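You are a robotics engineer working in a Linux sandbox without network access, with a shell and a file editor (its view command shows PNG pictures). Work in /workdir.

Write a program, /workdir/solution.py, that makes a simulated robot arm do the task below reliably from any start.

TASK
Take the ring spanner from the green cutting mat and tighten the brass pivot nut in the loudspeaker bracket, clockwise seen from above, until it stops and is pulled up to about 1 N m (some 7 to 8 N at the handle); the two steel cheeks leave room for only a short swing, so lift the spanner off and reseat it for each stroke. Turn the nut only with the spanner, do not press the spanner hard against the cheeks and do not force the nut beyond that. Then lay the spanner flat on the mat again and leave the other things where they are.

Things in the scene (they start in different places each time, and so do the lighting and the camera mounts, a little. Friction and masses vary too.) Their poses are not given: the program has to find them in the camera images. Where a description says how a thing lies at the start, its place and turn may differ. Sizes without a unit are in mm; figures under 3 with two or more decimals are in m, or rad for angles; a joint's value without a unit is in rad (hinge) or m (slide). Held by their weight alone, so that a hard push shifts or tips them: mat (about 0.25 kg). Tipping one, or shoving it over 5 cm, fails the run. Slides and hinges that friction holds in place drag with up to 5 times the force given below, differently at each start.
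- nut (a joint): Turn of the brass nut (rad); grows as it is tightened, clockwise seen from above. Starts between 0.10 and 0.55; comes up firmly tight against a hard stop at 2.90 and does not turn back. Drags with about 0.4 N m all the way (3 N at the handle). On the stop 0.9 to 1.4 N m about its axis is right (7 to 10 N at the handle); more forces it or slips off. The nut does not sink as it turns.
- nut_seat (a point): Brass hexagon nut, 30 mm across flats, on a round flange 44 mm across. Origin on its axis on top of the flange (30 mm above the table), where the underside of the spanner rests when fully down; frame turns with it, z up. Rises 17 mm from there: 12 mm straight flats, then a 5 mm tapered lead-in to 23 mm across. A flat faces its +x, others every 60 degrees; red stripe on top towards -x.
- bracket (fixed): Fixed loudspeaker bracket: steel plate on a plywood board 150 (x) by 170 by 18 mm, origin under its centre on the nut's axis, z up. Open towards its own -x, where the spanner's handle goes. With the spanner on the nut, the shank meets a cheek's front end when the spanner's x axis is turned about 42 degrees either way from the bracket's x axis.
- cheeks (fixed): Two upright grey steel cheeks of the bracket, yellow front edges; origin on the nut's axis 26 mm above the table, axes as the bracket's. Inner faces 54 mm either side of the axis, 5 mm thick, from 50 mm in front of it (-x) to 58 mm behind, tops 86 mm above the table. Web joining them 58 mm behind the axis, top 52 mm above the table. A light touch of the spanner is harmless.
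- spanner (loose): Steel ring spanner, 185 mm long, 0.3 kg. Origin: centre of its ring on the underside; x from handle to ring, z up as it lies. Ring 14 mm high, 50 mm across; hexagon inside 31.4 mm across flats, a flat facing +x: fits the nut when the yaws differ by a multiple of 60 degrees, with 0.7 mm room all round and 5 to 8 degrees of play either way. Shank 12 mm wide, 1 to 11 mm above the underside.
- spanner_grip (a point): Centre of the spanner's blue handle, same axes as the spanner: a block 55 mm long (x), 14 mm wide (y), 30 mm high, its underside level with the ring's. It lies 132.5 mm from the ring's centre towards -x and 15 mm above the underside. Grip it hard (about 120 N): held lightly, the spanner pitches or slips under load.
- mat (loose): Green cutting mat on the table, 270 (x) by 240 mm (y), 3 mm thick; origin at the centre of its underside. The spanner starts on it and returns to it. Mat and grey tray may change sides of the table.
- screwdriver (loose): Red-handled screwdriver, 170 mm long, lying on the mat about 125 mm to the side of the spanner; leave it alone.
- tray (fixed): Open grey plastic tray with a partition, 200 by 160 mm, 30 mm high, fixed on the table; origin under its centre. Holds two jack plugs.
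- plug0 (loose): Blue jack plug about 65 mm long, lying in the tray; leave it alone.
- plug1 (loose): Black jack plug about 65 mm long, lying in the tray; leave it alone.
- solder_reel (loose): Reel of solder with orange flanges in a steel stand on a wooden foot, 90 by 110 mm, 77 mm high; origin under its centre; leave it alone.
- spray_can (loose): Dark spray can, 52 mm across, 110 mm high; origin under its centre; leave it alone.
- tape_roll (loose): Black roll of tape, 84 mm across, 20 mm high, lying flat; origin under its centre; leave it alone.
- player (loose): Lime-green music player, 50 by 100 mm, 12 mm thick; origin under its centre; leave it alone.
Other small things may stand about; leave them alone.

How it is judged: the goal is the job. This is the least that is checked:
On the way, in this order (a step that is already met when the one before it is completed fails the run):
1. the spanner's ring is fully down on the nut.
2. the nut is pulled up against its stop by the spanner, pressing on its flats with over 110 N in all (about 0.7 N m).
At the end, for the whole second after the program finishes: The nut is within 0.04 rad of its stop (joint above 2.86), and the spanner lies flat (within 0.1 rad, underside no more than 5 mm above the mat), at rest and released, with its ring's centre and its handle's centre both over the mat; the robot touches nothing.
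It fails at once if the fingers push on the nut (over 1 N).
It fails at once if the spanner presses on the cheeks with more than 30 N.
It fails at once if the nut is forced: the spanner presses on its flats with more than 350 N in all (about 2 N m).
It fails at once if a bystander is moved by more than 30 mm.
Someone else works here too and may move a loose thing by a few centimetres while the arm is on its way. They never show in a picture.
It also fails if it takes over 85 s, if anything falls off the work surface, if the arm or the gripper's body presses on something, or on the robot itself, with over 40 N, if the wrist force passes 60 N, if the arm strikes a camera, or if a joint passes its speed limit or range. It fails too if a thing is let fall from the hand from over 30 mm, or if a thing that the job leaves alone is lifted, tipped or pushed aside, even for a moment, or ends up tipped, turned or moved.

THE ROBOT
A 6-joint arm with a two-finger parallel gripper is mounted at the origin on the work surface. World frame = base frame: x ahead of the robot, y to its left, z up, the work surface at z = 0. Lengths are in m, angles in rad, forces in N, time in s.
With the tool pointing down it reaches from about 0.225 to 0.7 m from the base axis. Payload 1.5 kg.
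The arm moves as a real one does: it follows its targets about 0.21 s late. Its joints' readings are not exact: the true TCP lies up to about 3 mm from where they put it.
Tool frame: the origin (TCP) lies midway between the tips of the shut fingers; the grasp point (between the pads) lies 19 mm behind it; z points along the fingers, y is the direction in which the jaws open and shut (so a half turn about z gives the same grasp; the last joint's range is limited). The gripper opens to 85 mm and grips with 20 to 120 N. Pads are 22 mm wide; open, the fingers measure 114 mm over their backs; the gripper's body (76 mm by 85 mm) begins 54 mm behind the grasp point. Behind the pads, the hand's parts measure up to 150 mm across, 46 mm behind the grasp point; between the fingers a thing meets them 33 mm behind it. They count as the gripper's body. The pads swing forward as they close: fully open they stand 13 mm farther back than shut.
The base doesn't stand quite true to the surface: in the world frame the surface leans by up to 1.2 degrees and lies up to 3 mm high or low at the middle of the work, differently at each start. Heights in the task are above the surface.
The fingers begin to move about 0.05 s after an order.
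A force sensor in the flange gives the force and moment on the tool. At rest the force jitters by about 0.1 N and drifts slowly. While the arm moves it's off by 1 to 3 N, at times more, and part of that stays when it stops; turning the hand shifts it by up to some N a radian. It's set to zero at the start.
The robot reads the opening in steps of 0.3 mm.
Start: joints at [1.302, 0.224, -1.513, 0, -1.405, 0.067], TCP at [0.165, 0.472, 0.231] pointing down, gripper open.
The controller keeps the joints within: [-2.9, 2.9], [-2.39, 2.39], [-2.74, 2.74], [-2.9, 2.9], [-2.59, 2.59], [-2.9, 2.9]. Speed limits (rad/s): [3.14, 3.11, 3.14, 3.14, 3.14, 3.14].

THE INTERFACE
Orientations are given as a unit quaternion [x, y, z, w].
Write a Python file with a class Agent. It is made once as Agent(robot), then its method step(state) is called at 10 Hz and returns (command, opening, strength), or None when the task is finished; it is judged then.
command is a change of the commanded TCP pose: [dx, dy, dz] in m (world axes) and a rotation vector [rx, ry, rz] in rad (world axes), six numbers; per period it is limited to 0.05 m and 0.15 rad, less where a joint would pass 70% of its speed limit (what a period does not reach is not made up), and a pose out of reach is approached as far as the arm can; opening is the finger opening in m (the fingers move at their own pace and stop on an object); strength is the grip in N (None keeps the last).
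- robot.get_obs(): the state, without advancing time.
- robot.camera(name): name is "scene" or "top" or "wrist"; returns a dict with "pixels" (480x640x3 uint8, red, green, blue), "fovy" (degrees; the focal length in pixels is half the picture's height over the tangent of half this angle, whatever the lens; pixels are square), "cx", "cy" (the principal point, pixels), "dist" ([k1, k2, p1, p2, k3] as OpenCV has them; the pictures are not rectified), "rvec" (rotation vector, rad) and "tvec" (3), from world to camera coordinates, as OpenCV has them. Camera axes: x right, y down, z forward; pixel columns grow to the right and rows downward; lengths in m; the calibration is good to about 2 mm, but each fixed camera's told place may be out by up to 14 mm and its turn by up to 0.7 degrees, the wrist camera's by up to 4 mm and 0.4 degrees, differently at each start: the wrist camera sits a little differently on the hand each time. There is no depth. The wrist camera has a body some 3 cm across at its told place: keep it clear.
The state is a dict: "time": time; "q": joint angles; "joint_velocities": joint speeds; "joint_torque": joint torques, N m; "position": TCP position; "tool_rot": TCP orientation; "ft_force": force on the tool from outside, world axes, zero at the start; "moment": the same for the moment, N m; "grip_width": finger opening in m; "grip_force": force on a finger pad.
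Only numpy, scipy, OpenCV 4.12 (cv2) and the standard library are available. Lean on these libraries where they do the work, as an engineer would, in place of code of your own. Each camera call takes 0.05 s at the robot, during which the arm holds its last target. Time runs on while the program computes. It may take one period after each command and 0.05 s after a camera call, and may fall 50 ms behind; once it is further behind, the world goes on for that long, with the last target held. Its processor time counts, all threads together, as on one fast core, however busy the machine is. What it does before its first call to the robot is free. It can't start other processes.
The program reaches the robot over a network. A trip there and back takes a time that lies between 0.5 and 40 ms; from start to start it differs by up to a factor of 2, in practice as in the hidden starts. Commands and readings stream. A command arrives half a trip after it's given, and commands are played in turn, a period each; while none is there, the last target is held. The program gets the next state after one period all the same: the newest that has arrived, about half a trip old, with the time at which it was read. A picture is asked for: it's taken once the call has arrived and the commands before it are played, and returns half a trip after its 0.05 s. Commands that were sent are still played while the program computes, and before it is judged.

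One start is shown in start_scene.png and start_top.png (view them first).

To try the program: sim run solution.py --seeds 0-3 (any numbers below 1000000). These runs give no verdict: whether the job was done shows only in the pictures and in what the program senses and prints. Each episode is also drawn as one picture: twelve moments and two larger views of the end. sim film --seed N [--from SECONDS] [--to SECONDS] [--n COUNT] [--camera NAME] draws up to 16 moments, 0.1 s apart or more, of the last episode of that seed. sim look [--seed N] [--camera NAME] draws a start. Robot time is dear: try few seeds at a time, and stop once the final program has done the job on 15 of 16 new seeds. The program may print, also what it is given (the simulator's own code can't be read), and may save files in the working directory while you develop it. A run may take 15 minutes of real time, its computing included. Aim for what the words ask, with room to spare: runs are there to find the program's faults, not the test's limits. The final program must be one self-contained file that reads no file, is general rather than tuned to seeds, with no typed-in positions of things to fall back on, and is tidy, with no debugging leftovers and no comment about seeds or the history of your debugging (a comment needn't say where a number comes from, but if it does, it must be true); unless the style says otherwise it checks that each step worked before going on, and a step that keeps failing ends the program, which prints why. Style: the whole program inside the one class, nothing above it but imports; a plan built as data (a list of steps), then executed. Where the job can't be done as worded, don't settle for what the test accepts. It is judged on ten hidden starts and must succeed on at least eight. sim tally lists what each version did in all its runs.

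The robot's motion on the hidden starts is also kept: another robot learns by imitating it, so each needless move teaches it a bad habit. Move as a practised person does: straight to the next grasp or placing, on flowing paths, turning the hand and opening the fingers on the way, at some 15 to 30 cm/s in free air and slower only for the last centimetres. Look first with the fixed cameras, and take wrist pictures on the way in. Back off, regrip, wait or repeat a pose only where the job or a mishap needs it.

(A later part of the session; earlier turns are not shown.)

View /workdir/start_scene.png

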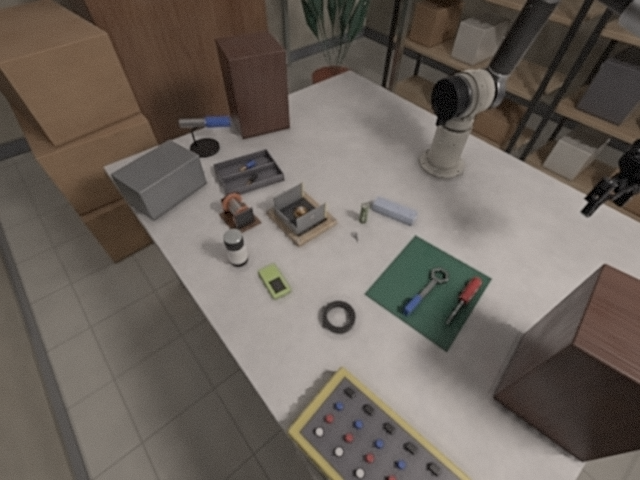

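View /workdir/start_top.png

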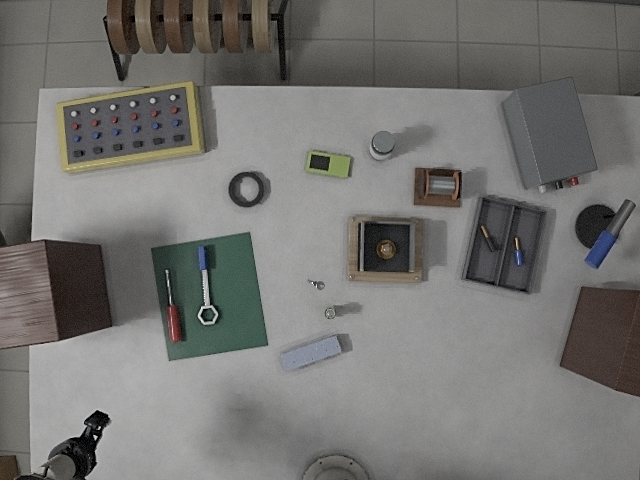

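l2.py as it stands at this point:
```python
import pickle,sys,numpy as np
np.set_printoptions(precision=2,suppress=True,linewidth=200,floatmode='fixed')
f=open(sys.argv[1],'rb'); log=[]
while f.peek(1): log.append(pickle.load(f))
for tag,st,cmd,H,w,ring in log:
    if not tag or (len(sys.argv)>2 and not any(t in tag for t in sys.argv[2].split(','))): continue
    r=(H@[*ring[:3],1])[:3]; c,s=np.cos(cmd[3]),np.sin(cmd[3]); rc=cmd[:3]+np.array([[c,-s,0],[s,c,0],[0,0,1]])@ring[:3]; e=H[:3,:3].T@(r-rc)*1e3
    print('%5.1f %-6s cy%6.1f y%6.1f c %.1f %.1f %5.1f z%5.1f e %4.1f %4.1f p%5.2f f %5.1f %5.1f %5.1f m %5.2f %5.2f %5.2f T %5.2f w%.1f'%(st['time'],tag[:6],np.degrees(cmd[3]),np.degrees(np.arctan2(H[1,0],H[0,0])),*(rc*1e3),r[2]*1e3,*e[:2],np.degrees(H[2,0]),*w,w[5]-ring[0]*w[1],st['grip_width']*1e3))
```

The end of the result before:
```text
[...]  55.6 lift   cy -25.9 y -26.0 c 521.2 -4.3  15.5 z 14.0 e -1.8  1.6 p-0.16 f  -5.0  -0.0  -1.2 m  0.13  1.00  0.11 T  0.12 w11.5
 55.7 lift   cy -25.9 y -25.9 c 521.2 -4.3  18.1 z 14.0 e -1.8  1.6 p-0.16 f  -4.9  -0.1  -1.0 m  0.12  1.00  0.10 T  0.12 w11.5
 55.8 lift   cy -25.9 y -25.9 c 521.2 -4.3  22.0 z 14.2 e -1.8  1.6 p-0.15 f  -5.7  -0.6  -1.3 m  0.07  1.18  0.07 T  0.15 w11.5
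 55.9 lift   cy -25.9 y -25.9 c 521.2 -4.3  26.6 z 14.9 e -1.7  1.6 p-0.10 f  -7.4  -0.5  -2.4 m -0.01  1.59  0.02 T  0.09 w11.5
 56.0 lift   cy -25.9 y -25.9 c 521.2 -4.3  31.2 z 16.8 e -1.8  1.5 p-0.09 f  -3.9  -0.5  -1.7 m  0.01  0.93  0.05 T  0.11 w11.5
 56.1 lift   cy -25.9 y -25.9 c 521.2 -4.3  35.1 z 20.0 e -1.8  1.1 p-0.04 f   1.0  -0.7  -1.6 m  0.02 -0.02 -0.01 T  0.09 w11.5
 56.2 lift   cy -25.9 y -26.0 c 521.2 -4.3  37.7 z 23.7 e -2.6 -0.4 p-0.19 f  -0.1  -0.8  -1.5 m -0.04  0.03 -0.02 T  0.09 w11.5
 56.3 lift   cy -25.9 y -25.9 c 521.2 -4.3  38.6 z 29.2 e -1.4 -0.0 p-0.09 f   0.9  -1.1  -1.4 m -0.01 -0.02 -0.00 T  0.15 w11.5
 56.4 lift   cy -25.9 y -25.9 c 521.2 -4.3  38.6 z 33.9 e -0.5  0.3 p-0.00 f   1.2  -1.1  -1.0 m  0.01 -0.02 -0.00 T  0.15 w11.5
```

```bash
cd /workdir; python3 l2.py ex/f_*.pkl | sed -n '122,300p' | cut -c1-30,45-
```

View /workdir/pics/film_21_3.png

```text
 20.6 swing  cy   6.4 y -14.6 38.7 z 42.0 e  3.5  1.6 p 0.16 f   1.4  -0.2   0.1 m  0.03  0.02 -0.00 T  0.02 w11.5
 20.6 swing  cy  13.4 y  -8.6 38.7 z 41.9 e  3.6  1.1 p 0.09 f   0.5  -0.2  -0.7 m  0.02  0.01  0.00 T  0.02 w11.5
 20.8 swing  cy  19.8 y  -2.0 38.7 z 41.9 e  3.8  0.6 p 0.07 f  -0.2  -1.4  -0.5 m  0.00  0.02 -0.00 T  0.19 w11.5
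 20.9 swing  cy  25.3 y   4.9 38.7 z 41.9 e  3.1  0.1 p 0.06 f   1.0  -1.0  -0.0 m -0.01 -0.03  0.01 T  0.14 w11.5
 20.9 swing  cy  29.4 y  11.6 38.7 z 41.9 e  1.0  0.0 p 0.06 f   0.3  -0.3  -0.0 m  0.01  0.08  0.01 T  0.05 w11.5
 21.1 swing  cy  31.9 y  17.9 38.7 z 42.6 e  1.5 -0.3 p 0.20 f  -0.5   0.4  -1.3 m -0.00  0.02  0.00 T -0.06 w11.5
 21.1 swing  cy  32.8 y  23.3 38.7 z 42.9 e  2.1 -1.0 p 0.32 f  -0.1  -0.1  -0.1 m -0.02  0.02 -0.00 T  0.00 w11.5
 21.2 hover  cy  32.8 y  27.4 38.7 z 42.8 e  1.6 -1.4 p 0.30 f  -0.0   0.0  -0.7 m -0.02  0.03  0.00 T  0.00 w11.5
 21.4 hover  cy  32.8 y  30.2 38.7 z 42.7 e  1.2 -1.6 p 0.27 f   0.3  -0.1  -1.1 m -0.03  0.02  0.00 T  0.01 w11.5
 21.4 hover  cy  32.8 y  31.7 38.7 z 42.5 e  0.8 -1.5 p 0.25 f   0.2   0.3  -0.3 m -0.00  0.01  0.00 T -0.04 w11.5
 21.6 hover  cy  32.8 y  32.4 38.7 z 41.7 e  0.5 -0.9 p 0.17 f  -0.1   0.5  -0.5 m  0.01  0.00  0.01 T -0.05 w11.5
 21.6 hover  cy  32.8 y  32.7 38.7 z 40.6 e  0.3 -0.3 p 0.08 f  -0.1   0.2  -0.6 m  0.01  0.02  0.01 T -0.02 w11.5
 21.8 hover  cy  32.8 y  32.8 38.7 z 40.0 e  0.2 -0.1 p 0.02 f   0.1   0.5  -0.0 m  0.01 -0.00  0.01 T -0.06 w11.5
 21.9 hover  cy  32.8 y  32.8 38.7 z 39.7 e  0.3  0.1 p 0.02 f   0.7   0.2   0.2 m  0.01 -0.01  0.00 T -0.02 w11.5
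 21.9 seat   cy  32.8 y  32.8 36.7 z 39.5 e  0.2  0.2 p 0.01 f   0.0  -0.1   0.2 m -0.01  0.00 -0.01 T  0.00 w11.5
 22.1 seat   cy  32.8 y  32.8 34.7 z 39.4 e  0.2  0.2 p-0.00 f   0.1  -0.2   0.1 m -0.01 -0.01 -0.00 T  0.03 w11.5
 22.2 seat   cy  32.8 y  32.8 32.7 z 38.9 e  0.0  0.3 p-0.04 f  -0.1  -0.0   0.2 m -0.01 -0.01 -0.00 T  0.01 w11.5
 22.3 seat   cy  32.8 y  32.8 30.7 z 37.5 e -0.5  0.6 p-0.16 f   0.3   0.2   0.2 m -0.01 -0.02 -0.00 T -0.02 w11.5
 22.4 seat   cy  32.8 y  32.8 28.7 z 36.1 e -0.0  0.3 p-0.13 f  -0.4   0.2   0.3 m -0.00 -0.00  0.01 T -0.02 w11.5
 22.5 seat   cy  32.8 y  32.8 28.0 z 34.9 e  1.1 -0.6 p 0.02 f  -0.4  -0.5   0.0 m -0.01  0.00 -0.01 T  0.06 w11.5
 22.6 seat   cy  32.8 y  32.8 27.3 z 33.6 e  1.9 -1.3 p 0.12 f  -0.4  -0.5  -0.1 m -0.01  0.01 -0.00 T  0.06 w11.5
 22.7 seat   cy  32.8 y  32.8 26.6 z 31.6 e  1.4 -1.0 p 0.08 f  -2.5  -0.6   2.8 m -0.03  0.20 -0.01 T  0.07 w11.5
 22.8 seat   cy  32.8 y  32.8 25.9 z 29.7 e  0.5 -0.5 p-0.00 f  -4.0  -0.3   3.7 m -0.03  0.32 -0.01 T  0.03 w11.5
 22.9 seat   cy  32.8 y  32.8 25.2 z 28.6 e  0.1 -0.3 p-0.03 f  -5.6  -0.4   5.8 m -0.05  0.45 -0.02 T  0.04 w11.5
 23.0 seat   cy  32.8 y  32.8 24.5 z 27.8 e -0.2 -0.2 p-0.06 f  -6.7  -1.1   7.0 m -0.02  0.55  0.01 T  0.15 w11.5
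 23.1 seat   cy  32.8 y  32.8 23.8 z 27.1 e -0.3 -0.2 p-0.08 f  -8.2  -0.6   8.3 m  0.01  0.65  0.04 T  0.11 w11.5
 23.2 seat   cy  32.8 y  32.8 23.1 z 26.4 e -0.5 -0.2 p-0.09 f  -9.2  -0.3  10.2 m  0.05  0.67  0.06 T  0.10 w11.5
 23.3 seat   cy  32.8 y  32.8 22.4 z 25.8 e -0.5 -0.3 p-0.09 f -10.2  -0.3  12.4 m  0.11  0.65  0.09 T  0.12 w11.5
 23.4 seat   cy  32.8 y  32.8 21.7 z 25.3 e -0.5 -0.3 p-0.09 f -12.1  -0.1  13.8 m  0.13  0.66  0.11 T  0.12 w11.5
 23.5 seat   cy  32.8 y  32.8 21.0 z 24.7 e -0.6 -0.4 p-0.09 f -13.1   0.3  15.7 m  0.20  0.62  0.15 T  0.10 w11.5
 23.6 seat   cy  32.8 y  32.8 20.3 z 24.2 e -0.6 -0.4 p-0.09 f -14.1   0.6  17.5 m  0.24  0.60  0.18 T  0.11 w11.5
 23.7 seat   cy  32.8 y  32.8 19.6 z 23.7 e -0.6 -0.5 p-0.09 f -15.4   1.3  19.5 m  0.30  0.57  0.22 T  0.05 w11.5
 23.8 seat   cy  32.8 y  32.8 18.9 z 22.4 e -0.9 -0.3 p-0.11 f -13.0   0.7  14.0 m  0.09  0.70  0.07 T -0.03 w11.5
 23.9 seat   cy  32.8 y  32.8 18.2 z 21.8 e -0.9 -0.3 p-0.12 f -15.0   0.6  16.7 m  0.11  0.79  0.11 T  0.03 w11.5
 24.0 seat   cy  32.8 y  32.8 17.5 z 21.3 e -0.9 -0.3 p-0.12 f -16.1   0.4  18.6 m  0.12  0.79  0.11 T  0.06 w11.5
 24.1 seat   cy  32.8 y  32.8 16.8 z 20.3 e -1.1 -0.2 p-0.15 f -13.1  -0.6  11.9 m -0.07  1.07 -0.00 T  0.07 w11.5
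 24.2 seat   cy  32.8 y  32.8 16.1 z 19.4 e -1.1 -0.2 p-0.15 f -15.3  -0.0  14.5 m -0.01  0.96  0.02 T  0.02 w11.5
 24.3 seat   cy  32.8 y  32.8 15.4 z 18.9 e -1.1 -0.2 p-0.15 f -16.3   0.1  16.6 m  0.01  0.98  0.04 T  0.03 w11.5
 24.4 seat   cy  32.8 y  32.8 14.7 z 18.3 e -1.1 -0.2 p-0.15 f -17.7   0.3  18.4 m  0.03  0.97  0.05 T  0.01 w11.5
 24.5 seat   cy  32.8 y  32.8 14.0 z 17.1 e -1.3  0.0 p-0.18 f -14.5  -1.2  12.6 m -0.11  1.10 -0.05 T  0.11 w11.5
 24.6 seat   cy  32.8 y  32.8 13.3 z 16.4 e -1.3 -0.0 p-0.18 f -15.9  -1.0  14.9 m -0.10  1.12 -0.02 T  0.11 w11.5
 24.7 seat   cy  32.8 y  32.8 13.3 z 15.9 e -1.3 -0.0 p-0.18 f -17.3  -0.9  16.5 m -0.07  1.12 -0.00 T  0.12 w11.5
 24.8 seat   cy  32.8 y  32.7 13.3 z 15.3 e -1.4 -0.1 p-0.19 f -15.5   1.5  12.5 m  0.26  1.11  0.16 T -0.05 w11.5
 24.9 seat   cy  32.8 y  32.7 13.3 z 14.3 e -1.5 -0.0 p-0.19 f -14.4  -0.8  11.8 m -0.10  1.09 -0.03 T  0.07 w11.5
 25.0 seat   cy  32.8 y  32.7 13.3 z 14.1 e -1.5 -0.0 p-0.19 f -14.7  -0.2  12.4 m -0.08  1.10 -0.02 T  0.01 w11.5
 25.1 stroke cy  32.8 y  32.7 14.3 z 14.1 e -1.5 -0.0 p-0.19 f -14.9  -0.3  12.4 m -0.06  1.12 -0.01 T  0.03 w11.5
 25.2 stroke cy  30.3 y  32.7 14.3 z 14.0 e -1.5 -0.0 p-0.19 f -14.7  -0.6  12.4 m -0.05  1.13 -0.02 T  0.06 w11.5
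 25.3 stroke cy  27.8 y  32.7 14.3 z 14.0 e -1.5 -0.0 p-0.19 f -14.9  -0.3  12.5 m -0.06  1.13 -0.02 T  0.03 w11.5
 25.4 stroke cy  25.3 y  32.0 14.3 z 13.4 e -1.9 -1.3 p-0.22 f  -8.4   2.6  13.7 m  0.52 -0.12  0.40 T  0.05 w11.5
 25.5 stroke cy  22.8 y  30.2 14.3 z 12.3 e -2.2 -2.0 p-0.27 f  -8.3   2.1  14.7 m  0.63 -0.48  0.47 T  0.20 w11.5
 25.6 stroke cy  20.3 y  28.1 14.3 z 11.8 e -2.6 -1.5 p-0.36 f  -5.7   4.3   4.7 m  0.95  0.21  0.71 T  0.14 w11.5
 25.7 stroke cy  17.8 y  25.7 14.3 z 11.0 e -2.8 -1.1 p-0.41 f  -4.9   0.2   5.2 m  0.17  0.11  0.68 T  0.65 w11.5
 25.8 stroke cy  15.3 y  23.3 14.3 z 10.9 e -2.9 -1.2 p-0.46 f  -4.7  -0.1   4.7 m  0.15  0.20  0.73 T  0.75 w11.5
 25.9 stroke cy  12.8 y  20.8 14.3 z 10.8 e -3.1 -1.2 p-0.51 f  -7.3   0.5   6.6 m  0.29  0.25  0.74 T  0.67 w11.5
 26.0 stroke cy  10.3 y  18.3 14.3 z 10.7 e -3.3 -1.2 p-0.57 f  -8.7   2.2   7.4 m  0.42  0.31  0.76 T  0.47 w11.5
 26.1 stroke cy   7.8 y  15.8 14.3 z 10.6 e -3.5 -1.2 p-0.62 f -10.1   3.4   9.3 m  0.57  0.36  0.77 T  0.32 w11.5
 26.2 stroke cy   5.3 y  13.3 14.3 z 10.5 e -3.6 -1.3 p-0.66 f -10.7   3.4   9.2 m  0.67  0.44  0.82 T  0.37 w11.5
 26.3 stroke cy   2.8 y  10.9 14.3 z 10.5 e -3.6 -1.3 p-0.69 f -10.8   2.9  10.1 m  0.77  0.47  0.85 T  0.47 w11.5
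 26.4 stroke cy   0.3 y   8.4 14.3 z 10.4 e -3.6 -1.4 p-0.71 f -11.1   3.3  10.1 m  0.83  0.53  0.89 T  0.45 w11.5
 26.5 stroke cy  -2.2 y   5.9 14.3 z 10.4 e -3.6 -1.3 p-0.73 f -13.1   3.7  10.6 m  0.93  0.58  0.89 T  0.39 w11.5
 26.6 stroke cy  -4.7 y   3.4 14.3 z 10.3 e -3.6 -1.3 p-0.74 f -12.0   4.3  11.3 m  1.00  0.63  0.90 T  0.34 w11.5
 26.7 stroke cy  -7.2 y   0.9 14.3 z 10.3 e -3.5 -1.3 p-0.74 f -13.4   3.9  11.0 m  1.08  0.72  0.93 T  0.41 w11.5
 26.8 stroke cy  -9.7 y  -1.6 14.3 z 10.3 e -3.4 -1.3 p-0.74 f -12.7   4.6  10.7 m  1.16  0.74  0.95 T  0.35 w11.5
 26.9 stroke cy -12.2 y  -4.1 14.3 z 10.5 e -3.4 -1.3 p-0.68 f -11.3   5.6   9.8 m  1.25  0.53  0.97 T  0.23 w11.5
 27.0 stroke cy -14.7 y  -6.6 14.3 z 10.7 e -3.3 -1.4 p-0.57 f  -8.8   5.5   9.4 m  1.35  0.13  1.01 T  0.28 w11.5
 27.1 stroke cy -17.2 y  -9.1 14.3 z 11.2 e -3.2 -1.5 p-0.42 f  -5.1   6.4   8.1 m  1.45 -0.28  1.06 T  0.22 w11.5
 27.2 stroke cy -19.7 y -11.6 14.3 z 12.1 e -3.0 -1.5 p-0.30 f  -7.1   6.4   5.7 m  1.46  0.34  1.06 T  0.21 w11.5
 27.3 stroke cy -22.2 y -14.1 14.3 z 12.2 e -2.7 -1.5 p-0.26 f  -7.7   6.2   5.5 m  1.46  0.51  1.08 T  0.26 w11.5
 27.4 stroke cy -24.7 y -16.5 14.3 z 12.3 e -2.3 -1.5 p-0.22 f  -5.3   7.0   2.1 m  1.48  0.63  1.09 T  0.17 w11.5
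 27.5 stroke cy -27.2 y -19.1 14.3 z 12.1 e -2.1 -1.5 p-0.19 f  -5.2   6.1  -0.4 m  1.40  0.78  1.02 T  0.22 w11.5
 27.6 stroke cy -29.7 y -21.6 14.3 z 11.9 e -1.9 -1.6 p-0.17 f  -3.8   5.5  -0.1 m  1.32  1.00  0.98 T  0.25 w11.5
 27.7 stroke cy -32.2 y -24.1 14.3 z 11.8 e -1.7 -1.5 p-0.13 f  -5.5   5.1   0.6 m  1.27  1.23  1.00 T  0.33 w11.5
 27.8 hold   cy -32.2 y -26.6 14.3 z 11.7 e -1.8 -1.6 p-0.18 f  -6.9   4.9   0.4 m  1.27  1.41  1.11 T  0.46 w11.5
 27.9 hold   cy -32.2 y -29.0 14.3 z 11.6 e -2.0 -1.6 p-0.21 f  -8.2   6.4  -0.3 m  1.29  1.57  1.15 T  0.30 w11.5
 28.0 hold   cy -32.2 y -30.8 14.3 z 11.4 e -2.1 -1.3 p-0.23 f  -8.0   4.8  -0.2 m  1.11  1.54  1.09 T  0.46 w11.5
 28.1 hold   cy -32.2 y -31.6 14.3 z 11.4 e -2.1 -1.3 p-0.23 f  -8.1   4.3   0.2 m  1.06  1.50  1.17 T  0.61 w11.5
 28.2 hold   cy -32.2 y -31.9 14.3 z 11.4 e -2.1 -1.4 p-0.23 f  -7.9   4.5   0.4 m  1.04  1.48  1.21 T  0.61 w11.5
 28.3 hold   cy -32.2 y -32.0 14.3 z 11.4 e -2.1 -1.4 p-0.22 f  -7.5   4.5  -0.0 m  1.05  1.51  1.24 T  0.64 w11.5
 28.4 hold   cy -32.2 y -32.1 14.3 z 11.4 e -2.1 -1.5 p-0.22 f  -7.6   4.7   0.2 m  1.06  1.51  1.25 T  0.63 w11.5
 28.5 hold   cy -32.2 y -32.1 14.3 z 11.5 e -2.1 -1.5 p-0.22 f  -7.7   4.7   0.3 m  1.05  1.51  1.25 T  0.63 w11.5
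 28.6 back   cy -31.7 y -32.1 14.3 z 11.4 e -2.1 -1.5 p-0.22 f  -7.8   4.7   0.0 m  1.04  1.53  1.26 T  0.63 w11.5
 28.7 back   cy -31.2 y -32.1 14.3 z 11.4 e -2.1 -1.5 p-0.22 f  -7.7   4.7  -0.0 m  1.05  1.51  1.26 T  0.63 w11.5
 28.8 back   cy -30.7 y -32.1 14.3 z 11.4 e -2.1 -1.5 p-0.22 f  -7.8   4.9   0.0 m  1.06  1.51  1.25 T  0.61 w11.5
 28.9 back   cy -30.2 y -31.8 14.3 z 11.4 e -2.1 -0.7 p-0.23 f  -7.1   2.4  -0.3 m  0.68  1.42  0.93 T  0.61 w11.5
 29.0 back   cy -29.7 y -31.3 14.3 z 11.4 e -2.1  0.2 p-0.23 f  -6.3   0.4   0.3 m  0.28  1.33  0.56 T  0.51 w11.5
 29.1 back   cy -29.2 y -30.8 14.3 z 11.3 e -2.1  1.1 p-0.25 f  -6.8  -1.0   0.4 m  0.04  1.29  0.24 T  0.37 w11.5
 29.2 back   cy -28.7 y -30.4 14.3 z 11.0 e -2.1  1.2 p-0.31 f  -6.7  -0.5   1.3 m  0.11  1.15  0.18 T  0.25 w11.5
 29.3 back   cy -28.2 y -29.9 14.3 z 10.6 e -2.1  1.2 p-0.35 f  -6.8  -0.2   2.9 m  0.17  0.89  0.23 T  0.26 w11.5
 29.4 back   cy -27.7 y -29.4 14.3 z 10.6 e -2.1  1.2 p-0.36 f  -4.8   0.6   2.6 m  0.22  0.79  0.22 T  0.14 w11.5
 29.5 back   cy -27.2 y -28.9 14.3 z 10.6 e -2.1  1.1 p-0.37 f  -3.8   0.7   1.1 m  0.27  0.70  0.25 T  0.16 w11.5
 29.6 back   cy -26.7 y -28.4 14.3 z 10.7 e -2.1  1.1 p-0.38 f  -3.2   1.7   0.4 m  0.31  0.61  0.27 T  0.05 w11.5
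 29.7 back   cy -26.2 y -27.9 14.3 z 11.2 e -2.0  0.9 p-0.35 f  -3.7   1.8  -1.3 m  0.38  0.97  0.33 T  0.10 w11.5
 29.8 back   cy -26.2 y -27.4 14.3 z 11.8 e -2.0  0.8 p-0.32 f  -4.0   1.9  -1.4 m  0.37  0.97  0.33 T  0.09 w11.5
 29.9 back   cy -26.2 y -26.9 14.3 z 11.9 e -2.0  0.8 p-0.33 f  -2.6   1.7  -0.7 m  0.38  0.85  0.33 T  0.10 w11.5
 30.0 back   cy -26.2 y -26.6 14.3 z 12.2 e -1.9  0.7 p-0.31 f  -3.8   1.9  -1.0 m  0.40  1.04  0.35 T  0.11 w11.5
 30.1 lift   cy -26.2 y -26.4 15.2 z 12.4 e -1.9  0.7 p-0.30 f  -3.6   1.7  -0.9 m  0.39  1.02  0.35 T  0.12 w11.5
 30.2 lift   cy -26.2 y -26.4 17.8 z 12.4 e -1.9  0.7 p-0.31 f  -3.8   1.6  -1.1 m  0.39  0.99  0.34 T  0.13 w11.5
 30.3 lift   cy -26.2 y -26.3 21.7 z 12.5 e -1.8  0.7 p-0.30 f  -4.4   0.8  -1.5 m  0.30  1.17  0.30 T  0.19 w11.5
 30.4 lift   cy -26.2 y -26.3 26.3 z 13.3 e -1.7  0.7 p-0.26 f  -5.3   0.6  -2.2 m  0.27  1.39  0.28 T  0.20 w11.5
 30.5 lift   cy -26.2 y -26.3 30.9 z 15.2 e -1.9  0.6 p-0.24 f  -3.6   1.1  -2.5 m  0.35  0.86  0.31 T  0.16 w11.5
 30.6 lift   cy -26.2 y -26.3 34.8 z 18.5 e -2.0 -0.2 p-0.22 f   0.9  -1.0  -1.3 m  0.06  0.02  0.02 T  0.15 w11.5
 30.7 lift   cy -26.2 y -26.3 37.4 z 22.8 e -2.3 -1.6 p-0.24 f   0.4  -0.9  -0.1 m -0.03  0.02 -0.00 T  0.12 w11.5
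 30.8 lift   cy -26.2 y -26.3 38.3 z 28.5 e -1.2 -0.9 p-0.12 f   0.9  -0.6  -0.2 m  0.00 -0.01 -0.00 T  0.08 w11.5
 30.9 lift   cy -26.2 y -26.2 38.3 z 33.4 e -0.3 -0.3 p-0.02 f   1.1  -1.1  -0.4 m -0.00 -0.02 -0.01 T  0.13 w11.5
 31.0 swing  cy -25.3 y -26.2 38.3 z 36.4 e -0.1 -0.1 p 0.00 f   0.5  -0.6  -0.6 m -0.01 -0.01 -0.01 T  0.08 w11.5
 31.1 swing  cy -22.8 y -26.2 38.3 z 37.9 e  0.0 -0.1 p 0.00 f   1.1  -1.2  -1.0 m -0.01 -0.01 -0.01 T  0.15 w11.5
 31.2 swing  cy -18.6 y -25.9 38.3 z 38.5 e -0.0  0.5 p 0.00 f   0.5  -0.6  -0.8 m  0.00  0.02 -0.02 T  0.06 w11.5
 31.3 swing  cy -13.2 y -24.7 38.3 z 40.2 e  1.5  2.1 p 0.15 f   0.6  -1.0  -1.2 m  0.01  0.03 -0.01 T  0.13 w11.5
 31.4 swing  cy  -6.8 y -22.3 38.3 z 42.3 e  3.7  3.5 p 0.33 f   0.9  -0.2  -0.2 m  0.05 -0.03  0.01 T  0.04 w11.5
 31.5 swing  cy   0.2 y -18.6 38.3 z 42.1 e  3.7  3.0 p 0.26 f   0.5   0.7  -0.9 m  0.02  0.02 -0.01 T -0.10 w11.5
 31.6 swing  cy   7.4 y -13.6 38.3 z 41.9 e  3.6  2.4 p 0.18 f   0.5  -0.1  -0.6 m  0.02  0.01  0.00 T  0.02 w11.5
 31.7 swing  cy  14.4 y  -7.6 38.3 z 41.8 e  3.8  1.8 p 0.14 f   1.3  -1.1   0.4 m -0.00  0.01 -0.01 T  0.13 w11.5
 31.8 swing  cy  20.8 y  -1.0 38.3 z 41.9 e  4.2  1.3 p 0.13 f  -0.1   0.2  -0.7 m  0.01  0.03  0.01 T -0.02 w11.5
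 31.9 swing  cy  26.3 y   5.9 38.3 z 41.9 e  3.3  0.7 p 0.13 f   1.1   0.1  -2.3 m -0.01  0.00  0.01 T -0.01 w11.5
 32.0 swing  cy  30.4 y  12.7 38.3 z 42.0 e  1.6  0.7 p 0.17 f  -0.2   0.0  -0.9 m  0.01  0.06  0.01 T  0.00 w11.5
 32.1 swing  cy  32.9 y  18.9 38.3 z 42.7 e  2.4  0.1 p 0.32 f  -0.2  -0.5   0.4 m -0.02  0.02  0.00 T  0.06 w11.5
 32.2 swing  cy  33.8 y  24.3 38.3 z 43.0 e  2.8 -0.6 p 0.41 f  -0.9  -0.4   0.0 m -0.05  0.01 -0.02 T  0.04 w11.5
 32.3 hover  cy  33.8 y  28.5 38.3 z 42.8 e  2.2 -0.9 p 0.36 f   0.2  -0.8  -0.6 m -0.03  0.02  0.00 T  0.10 w11.5
 32.4 hover  cy  33.8 y  31.2 38.3 z 42.7 e  1.8 -1.1 p 0.34 f  -0.2  -0.1   0.6 m -0.04  0.01  0.00 T  0.02 w11.5
 32.5 hover  cy  33.8 y  32.7 38.3 z 42.5 e  1.5 -1.1 p 0.32 f  -0.6  -0.2  -0.6 m -0.03  0.02  0.00 T  0.03 w11.5
 32.6 hover  cy  33.8 y  33.4 38.3 z 41.6 e  1.1 -0.6 p 0.23 f  -0.5  -0.5  -0.4 m -0.01  0.02  0.00 T  0.07 w11.5
 32.7 hover  cy  33.8 y  33.7 38.3 z 40.4 e  0.7 -0.0 p 0.13 f  -0.1   0.0   0.1 m -0.00  0.01  0.00 T  0.00 w11.5
 32.8 hover  cy  33.8 y  33.8 38.3 z 39.7 e  0.4  0.1 p 0.06 f   0.0  -0.2   0.1 m -0.03  0.01 -0.01 T  0.02 w11.5
 32.9 hover  cy  33.8 y  33.8 38.3 z 39.3 e  0.3  0.1 p 0.02 f   0.1  -0.2   0.2 m -0.01 -0.01  0.01 T  0.03 w11.5
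 33.0 seat   cy  33.8 y  33.8 36.3 z 39.1 e  0.2  0.1 p-0.00 f   0.0   0.1   0.1 m  0.01 -0.00 -0.00 T -0.02 w11.5
 33.2 seat   cy  33.8 y  33.8 34.3 z 39.0 e  0.2  0.1 p-0.01 f   0.4   0.1   0.0 m  0.01 -0.02 -0.00 T -0.02 w11.5
 33.3 seat   cy  33.8 y  33.8 32.3 z 38.5 e -0.0  0.2 p-0.05 f   0.5   0.1   0.0 m  0.01 -0.01  0.01 T  0.00 w11.5
 33.4 seat   cy  33.8 y  33.8 30.3 z 37.1 e -0.5  0.6 p-0.17 f  -0.3  -0.4  -0.4 m -0.00 -0.00 -0.01 T  0.04 w11.5
 33.5 seat   cy  33.8 y  33.8 28.3 z 35.7 e -0.1  0.2 p-0.14 f  -0.8   0.1  -0.5 m  0.02  0.01  0.00 T -0.01 w11.5
 33.6 seat   cy  33.8 y  33.8 27.6 z 34.5 e  1.0 -0.7 p 0.01 f  -0.4  -0.2  -0.4 m  0.00  0.01 -0.01 T  0.02 w11.5
 33.7 seat   cy  33.8 y  33.8 26.9 z 33.2 e  1.8 -1.3 p 0.11 f  -0.1   0.6  -1.0 m  0.01 -0.00 -0.00 T -0.08 w11.5
 33.8 seat   cy  33.8 y  33.8 26.2 z 31.2 e  1.6 -1.2 p 0.10 f   0.3  -0.1  -0.8 m  0.00  0.00  0.01 T  0.02 w11.5
 33.9 seat   cy  33.8 y  33.8 25.5 z 29.2 e  0.8 -0.5 p 0.02 f  -0.1   0.3  -0.5 m  0.02  0.01  0.00 T -0.03 w11.5
 34.0 seat   cy  33.8 y  33.8 24.8 z 28.1 e  0.5 -0.3 p 0.01 f  -0.2   0.0  -0.3 m  0.01  0.00 -0.00 T -0.01 w11.5
 34.1 seat   cy  33.8 y  33.8 24.1 z 27.3 e  0.4 -0.2 p 0.00 f   0.4  -0.4  -0.5 m  0.01 -0.01 -0.00 T  0.05 w11.5
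 34.2 seat   cy  33.8 y  33.8 23.4 z 26.4 e  0.3 -0.1 p-0.01 f   0.4  -0.3  -0.0 m  0.01 -0.00 -0.00 T  0.04 w11.5
 34.3 seat   cy  33.8 y  33.8 22.7 z 25.6 e  0.2 -0.0 p-0.01 f   0.3  -0.1  -0.4 m  0.00 -0.01 -0.00 T  0.01 w11.5
 34.4 seat   cy  33.8 y  33.8 22.0 z 24.9 e  0.2  0.0 p-0.01 f   0.2   0.2  -0.3 m  0.01 -0.01 -0.00 T -0.02 w11.5
 34.5 seat   cy  33.8 y  33.8 21.3 z 24.2 e  0.2  0.0 p-0.02 f   0.5   0.1  -0.4 m  0.02  0.00  0.00 T -0.01 w11.5
 34.6 seat   cy  33.8 y  33.8 20.6 z 23.4 e  0.2  0.1 p-0.02 f   0.1  -0.2  -0.5 m -0.00 -0.00 -0.00 T  0.03 w11.5
 34.7 seat   cy  33.8 y  33.8 19.9 z 22.7 e  0.1  0.1 p-0.02 f   0.1  -0.1  -0.6 m -0.00 -0.02 -0.01 T  0.01 w11.5
 34.8 seat   cy  33.8 y  33.8 19.2 z 22.0 e  0.1  0.1 p-0.02 f   0.3  -0.2  -0.6 m -0.01 -0.01 -0.00 T  0.03 w11.5
 34.9 seat   cy  33.8 y  33.8 18.5 z 21.3 e  0.1  0.1 p-0.02 f   0.1  -0.2  -0.3 m  0.01  0.01 -0.00 T  0.03 w11.5
 35.0 seat   cy  33.8 y  33.8 17.8 z 20.6 e  0.1  0.1 p-0.03 f  -0.7  -0.7   0.5 m  0.00  0.05 -0.00 T  0.08 w11.5
 35.1 seat   cy  33.8 y  33.8 17.1 z 19.9 e -0.0  0.2 p-0.04 f  -2.6  -0.2   1.7 m  0.01  0.15 -0.00 T  0.02 w11.5
 35.2 seat   cy  33.8 y  33.8 16.4 z 19.2 e -0.1  0.2 p-0.05 f  -3.7  -0.4   3.3 m  0.00  0.24  0.01 T  0.06 w11.5
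 35.3 seat   cy  33.8 y  33.8 15.7 z 18.6 e -0.1  0.2 p-0.05 f  -6.1  -0.0   5.0 m  0.01  0.34  0.00 T  0.01 w11.5
 35.4 seat   cy  33.8 y  33.8 15.0 z 17.8 e -0.4  0.1 p-0.08 f  -6.8   0.1   6.4 m  0.07  0.40  0.05 T  0.03 w11.5
 35.5 seat   cy  33.8 y  33.8 14.3 z 17.1 e -0.6  0.0 p-0.09 f  -7.9  -0.0   7.8 m  0.07  0.46  0.05 T  0.05 w11.5
 35.6 seat   cy  33.8 y  33.8 13.6 z 16.4 e -0.8 -0.0 p-0.11 f  -8.9   0.2   8.9 m  0.06  0.53  0.03 T  0.00 w11.5
 35.7 seat   cy  33.8 y  33.8 13.6 z 15.8 e -1.0 -0.1 p-0.12 f -10.0  -0.4  10.3 m  0.05  0.61  0.04 T  0.10 w11.5
 35.8 seat   cy  33.8 y  33.7 13.6 z 15.1 e -1.1 -0.1 p-0.14 f -11.6  -0.6  11.6 m  0.05  0.69  0.04 T  0.11 w11.5
 35.9 seat   cy  33.8 y  33.7 13.6 z 14.5 e -1.3 -0.1 p-0.15 f -11.9  -0.2  12.3 m  0.07  0.71  0.04 T  0.07 w11.5
 36.0 seat   cy  33.8 y  33.7 13.6 z 14.3 e -1.3 -0.1 p-0.16 f -12.6  -0.1  12.5 m  0.08  0.74  0.06 T  0.08 w11.5
 36.1 stroke cy  33.8 y  33.7 14.6 z 14.3 e -1.4 -0.1 p-0.16 f -12.6  -0.2  12.4 m  0.08  0.76  0.07 T  0.11 w11.5
 36.2 stroke cy  33.1 y  33.7 14.6 z 14.2 e -1.4 -0.1 p-0.16 f -12.6   0.1  12.5 m  0.07  0.75  0.06 T  0.05 w11.5
 36.3 stroke cy  32.4 y  33.7 14.6 z 14.2 e -1.4 -0.2 p-0.16 f -12.9  -0.1  12.6 m  0.08  0.74  0.06 T  0.07 w11.5
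 36.4 stroke cy  31.7 y  33.6 14.6 z 14.2 e -1.5 -0.2 p-0.17 f -12.1   0.5  12.6 m  0.18  0.73  0.14 T  0.06 w11.5
 36.5 stroke cy  31.0 y  33.1 14.6 z 13.6 e -1.9 -1.0 p-0.19 f  -7.1   1.9  13.1 m  0.47 -0.33  0.33 T  0.07 w11.5
 36.6 stroke cy  30.3 y  32.5 14.6 z 12.8 e -2.1 -1.7 p-0.21 f  -4.2   2.9  13.5 m  0.73 -0.94  0.49 T  0.11 w11.5
 36.7 stroke cy  29.6 y  31.7 14.6 z 11.2 e -2.7 -0.8 p-0.31 f   1.0   2.7   0.5 m  0.47 -0.30  0.40 T  0.04 w11.5
 36.8 stroke cy  28.9 y  31.0 14.6 z 11.7 e -2.5 -0.3 p-0.30 f  -4.3   0.4  -1.3 m  0.24  0.77  0.26 T  0.22 w11.5
 36.9 stroke cy  28.2 y  30.3 14.6 z 12.4 e -2.4  0.1 p-0.28 f  -7.0  -0.9  -2.4 m -0.01  1.50  0.15 T  0.26 w11.5
 37.0 stroke cy  27.5 y  29.6 14.6 z 12.7 e -2.5  0.2 p-0.29 f  -6.2  -1.4  -3.0 m -0.17  1.45  0.11 T  0.29 w11.5
 37.1 stroke cy  26.8 y  28.9 14.6 z 12.7 e -2.5  0.2 p-0.31 f  -5.5  -1.8  -2.2 m -0.26  1.34  0.16 T  0.39 w11.5
 37.2 stroke cy  26.1 y  28.2 14.6 z 12.8 e -2.6  0.2 p-0.33 f  -4.9  -2.4  -2.5 m -0.35  1.27  0.18 T  0.50 w11.5
 37.3 stroke cy  25.4 y  27.5 14.6 z 12.9 e -2.6  0.2 p-0.34 f  -6.3  -2.9  -2.1 m -0.43  1.38  0.22 T  0.60 w11.5
 37.4 stroke cy  24.7 y  26.8 14.6 z 12.8 e -2.6  0.1 p-0.33 f  -6.2  -3.1  -1.6 m -0.50  1.32  0.26 T  0.67 w11.5
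 37.5 stroke cy  24.0 y  26.1 14.6 z 12.9 e -2.6  0.0 p-0.34 f  -5.7  -4.1  -1.8 m -0.56  1.35  0.29 T  0.82 w11.5
 37.6 stroke cy  23.3 y  25.4 14.6 z 12.9 e -2.6 -0.0 p-0.34 f  -6.3  -3.8  -1.8 m -0.63  1.37  0.31 T  0.81 w11.5
 37.7 stroke cy  22.6 y  24.7 14.6 z 12.9 e -2.6 -0.1 p-0.34 f  -6.8  -4.8  -2.0 m -0.70  1.38  0.34 T  0.98 w11.5
 37.8 stroke cy  21.9 y  24.0 14.6 z 12.9 e -2.6 -0.1 p-0.35 f  -7.0  -4.4  -1.3 m -0.72  1.39  0.36 T  0.94 w11.5
 37.9 stroke cy  21.2 y  23.3 14.6 z 12.9 e -2.7 -0.2 p-0.36 f  -6.4  -3.3  -2.3 m -0.64  1.26  0.33 T  0.76 w11.5
 38.0 stroke cy  20.5 y  22.6 14.6 z 12.8 e -2.7 -0.1 p-0.37 f  -7.2  -3.7  -1.4 m -0.70  1.32  0.34 T  0.83 w11.5
 38.1 stroke cy  19.8 y  21.9 14.6 z 12.8 e -2.8 -0.1 p-0.38 f  -7.2  -4.3  -1.0 m -0.68  1.27  0.33 T  0.90 w11.5
 38.2 stroke cy  19.1 y  21.2 14.6 z 12.8 e -2.9 -0.1 p-0.39 f  -7.9  -2.7  -0.4 m -0.18  1.19  0.26 T  0.62 w11.5
 38.3 stroke cy  18.4 y  20.5 14.6 z 12.7 e -3.0 -0.0 p-0.42 f  -9.4  -3.2   1.6 m -0.22  1.18  0.23 T  0.65 w11.5
 38.4 stroke cy  17.7 y  19.8 14.6 z 12.7 e -3.2  0.0 p-0.44 f  -9.9  -1.0   2.7 m -0.12  1.19  0.24 T  0.37 w11.5
 38.5 stroke cy  17.0 y  19.1 14.6 z 12.7 e -3.3  0.0 p-0.46 f -11.0  -1.1   4.3 m -0.08  1.20  0.22 T  0.36 w11.5
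```

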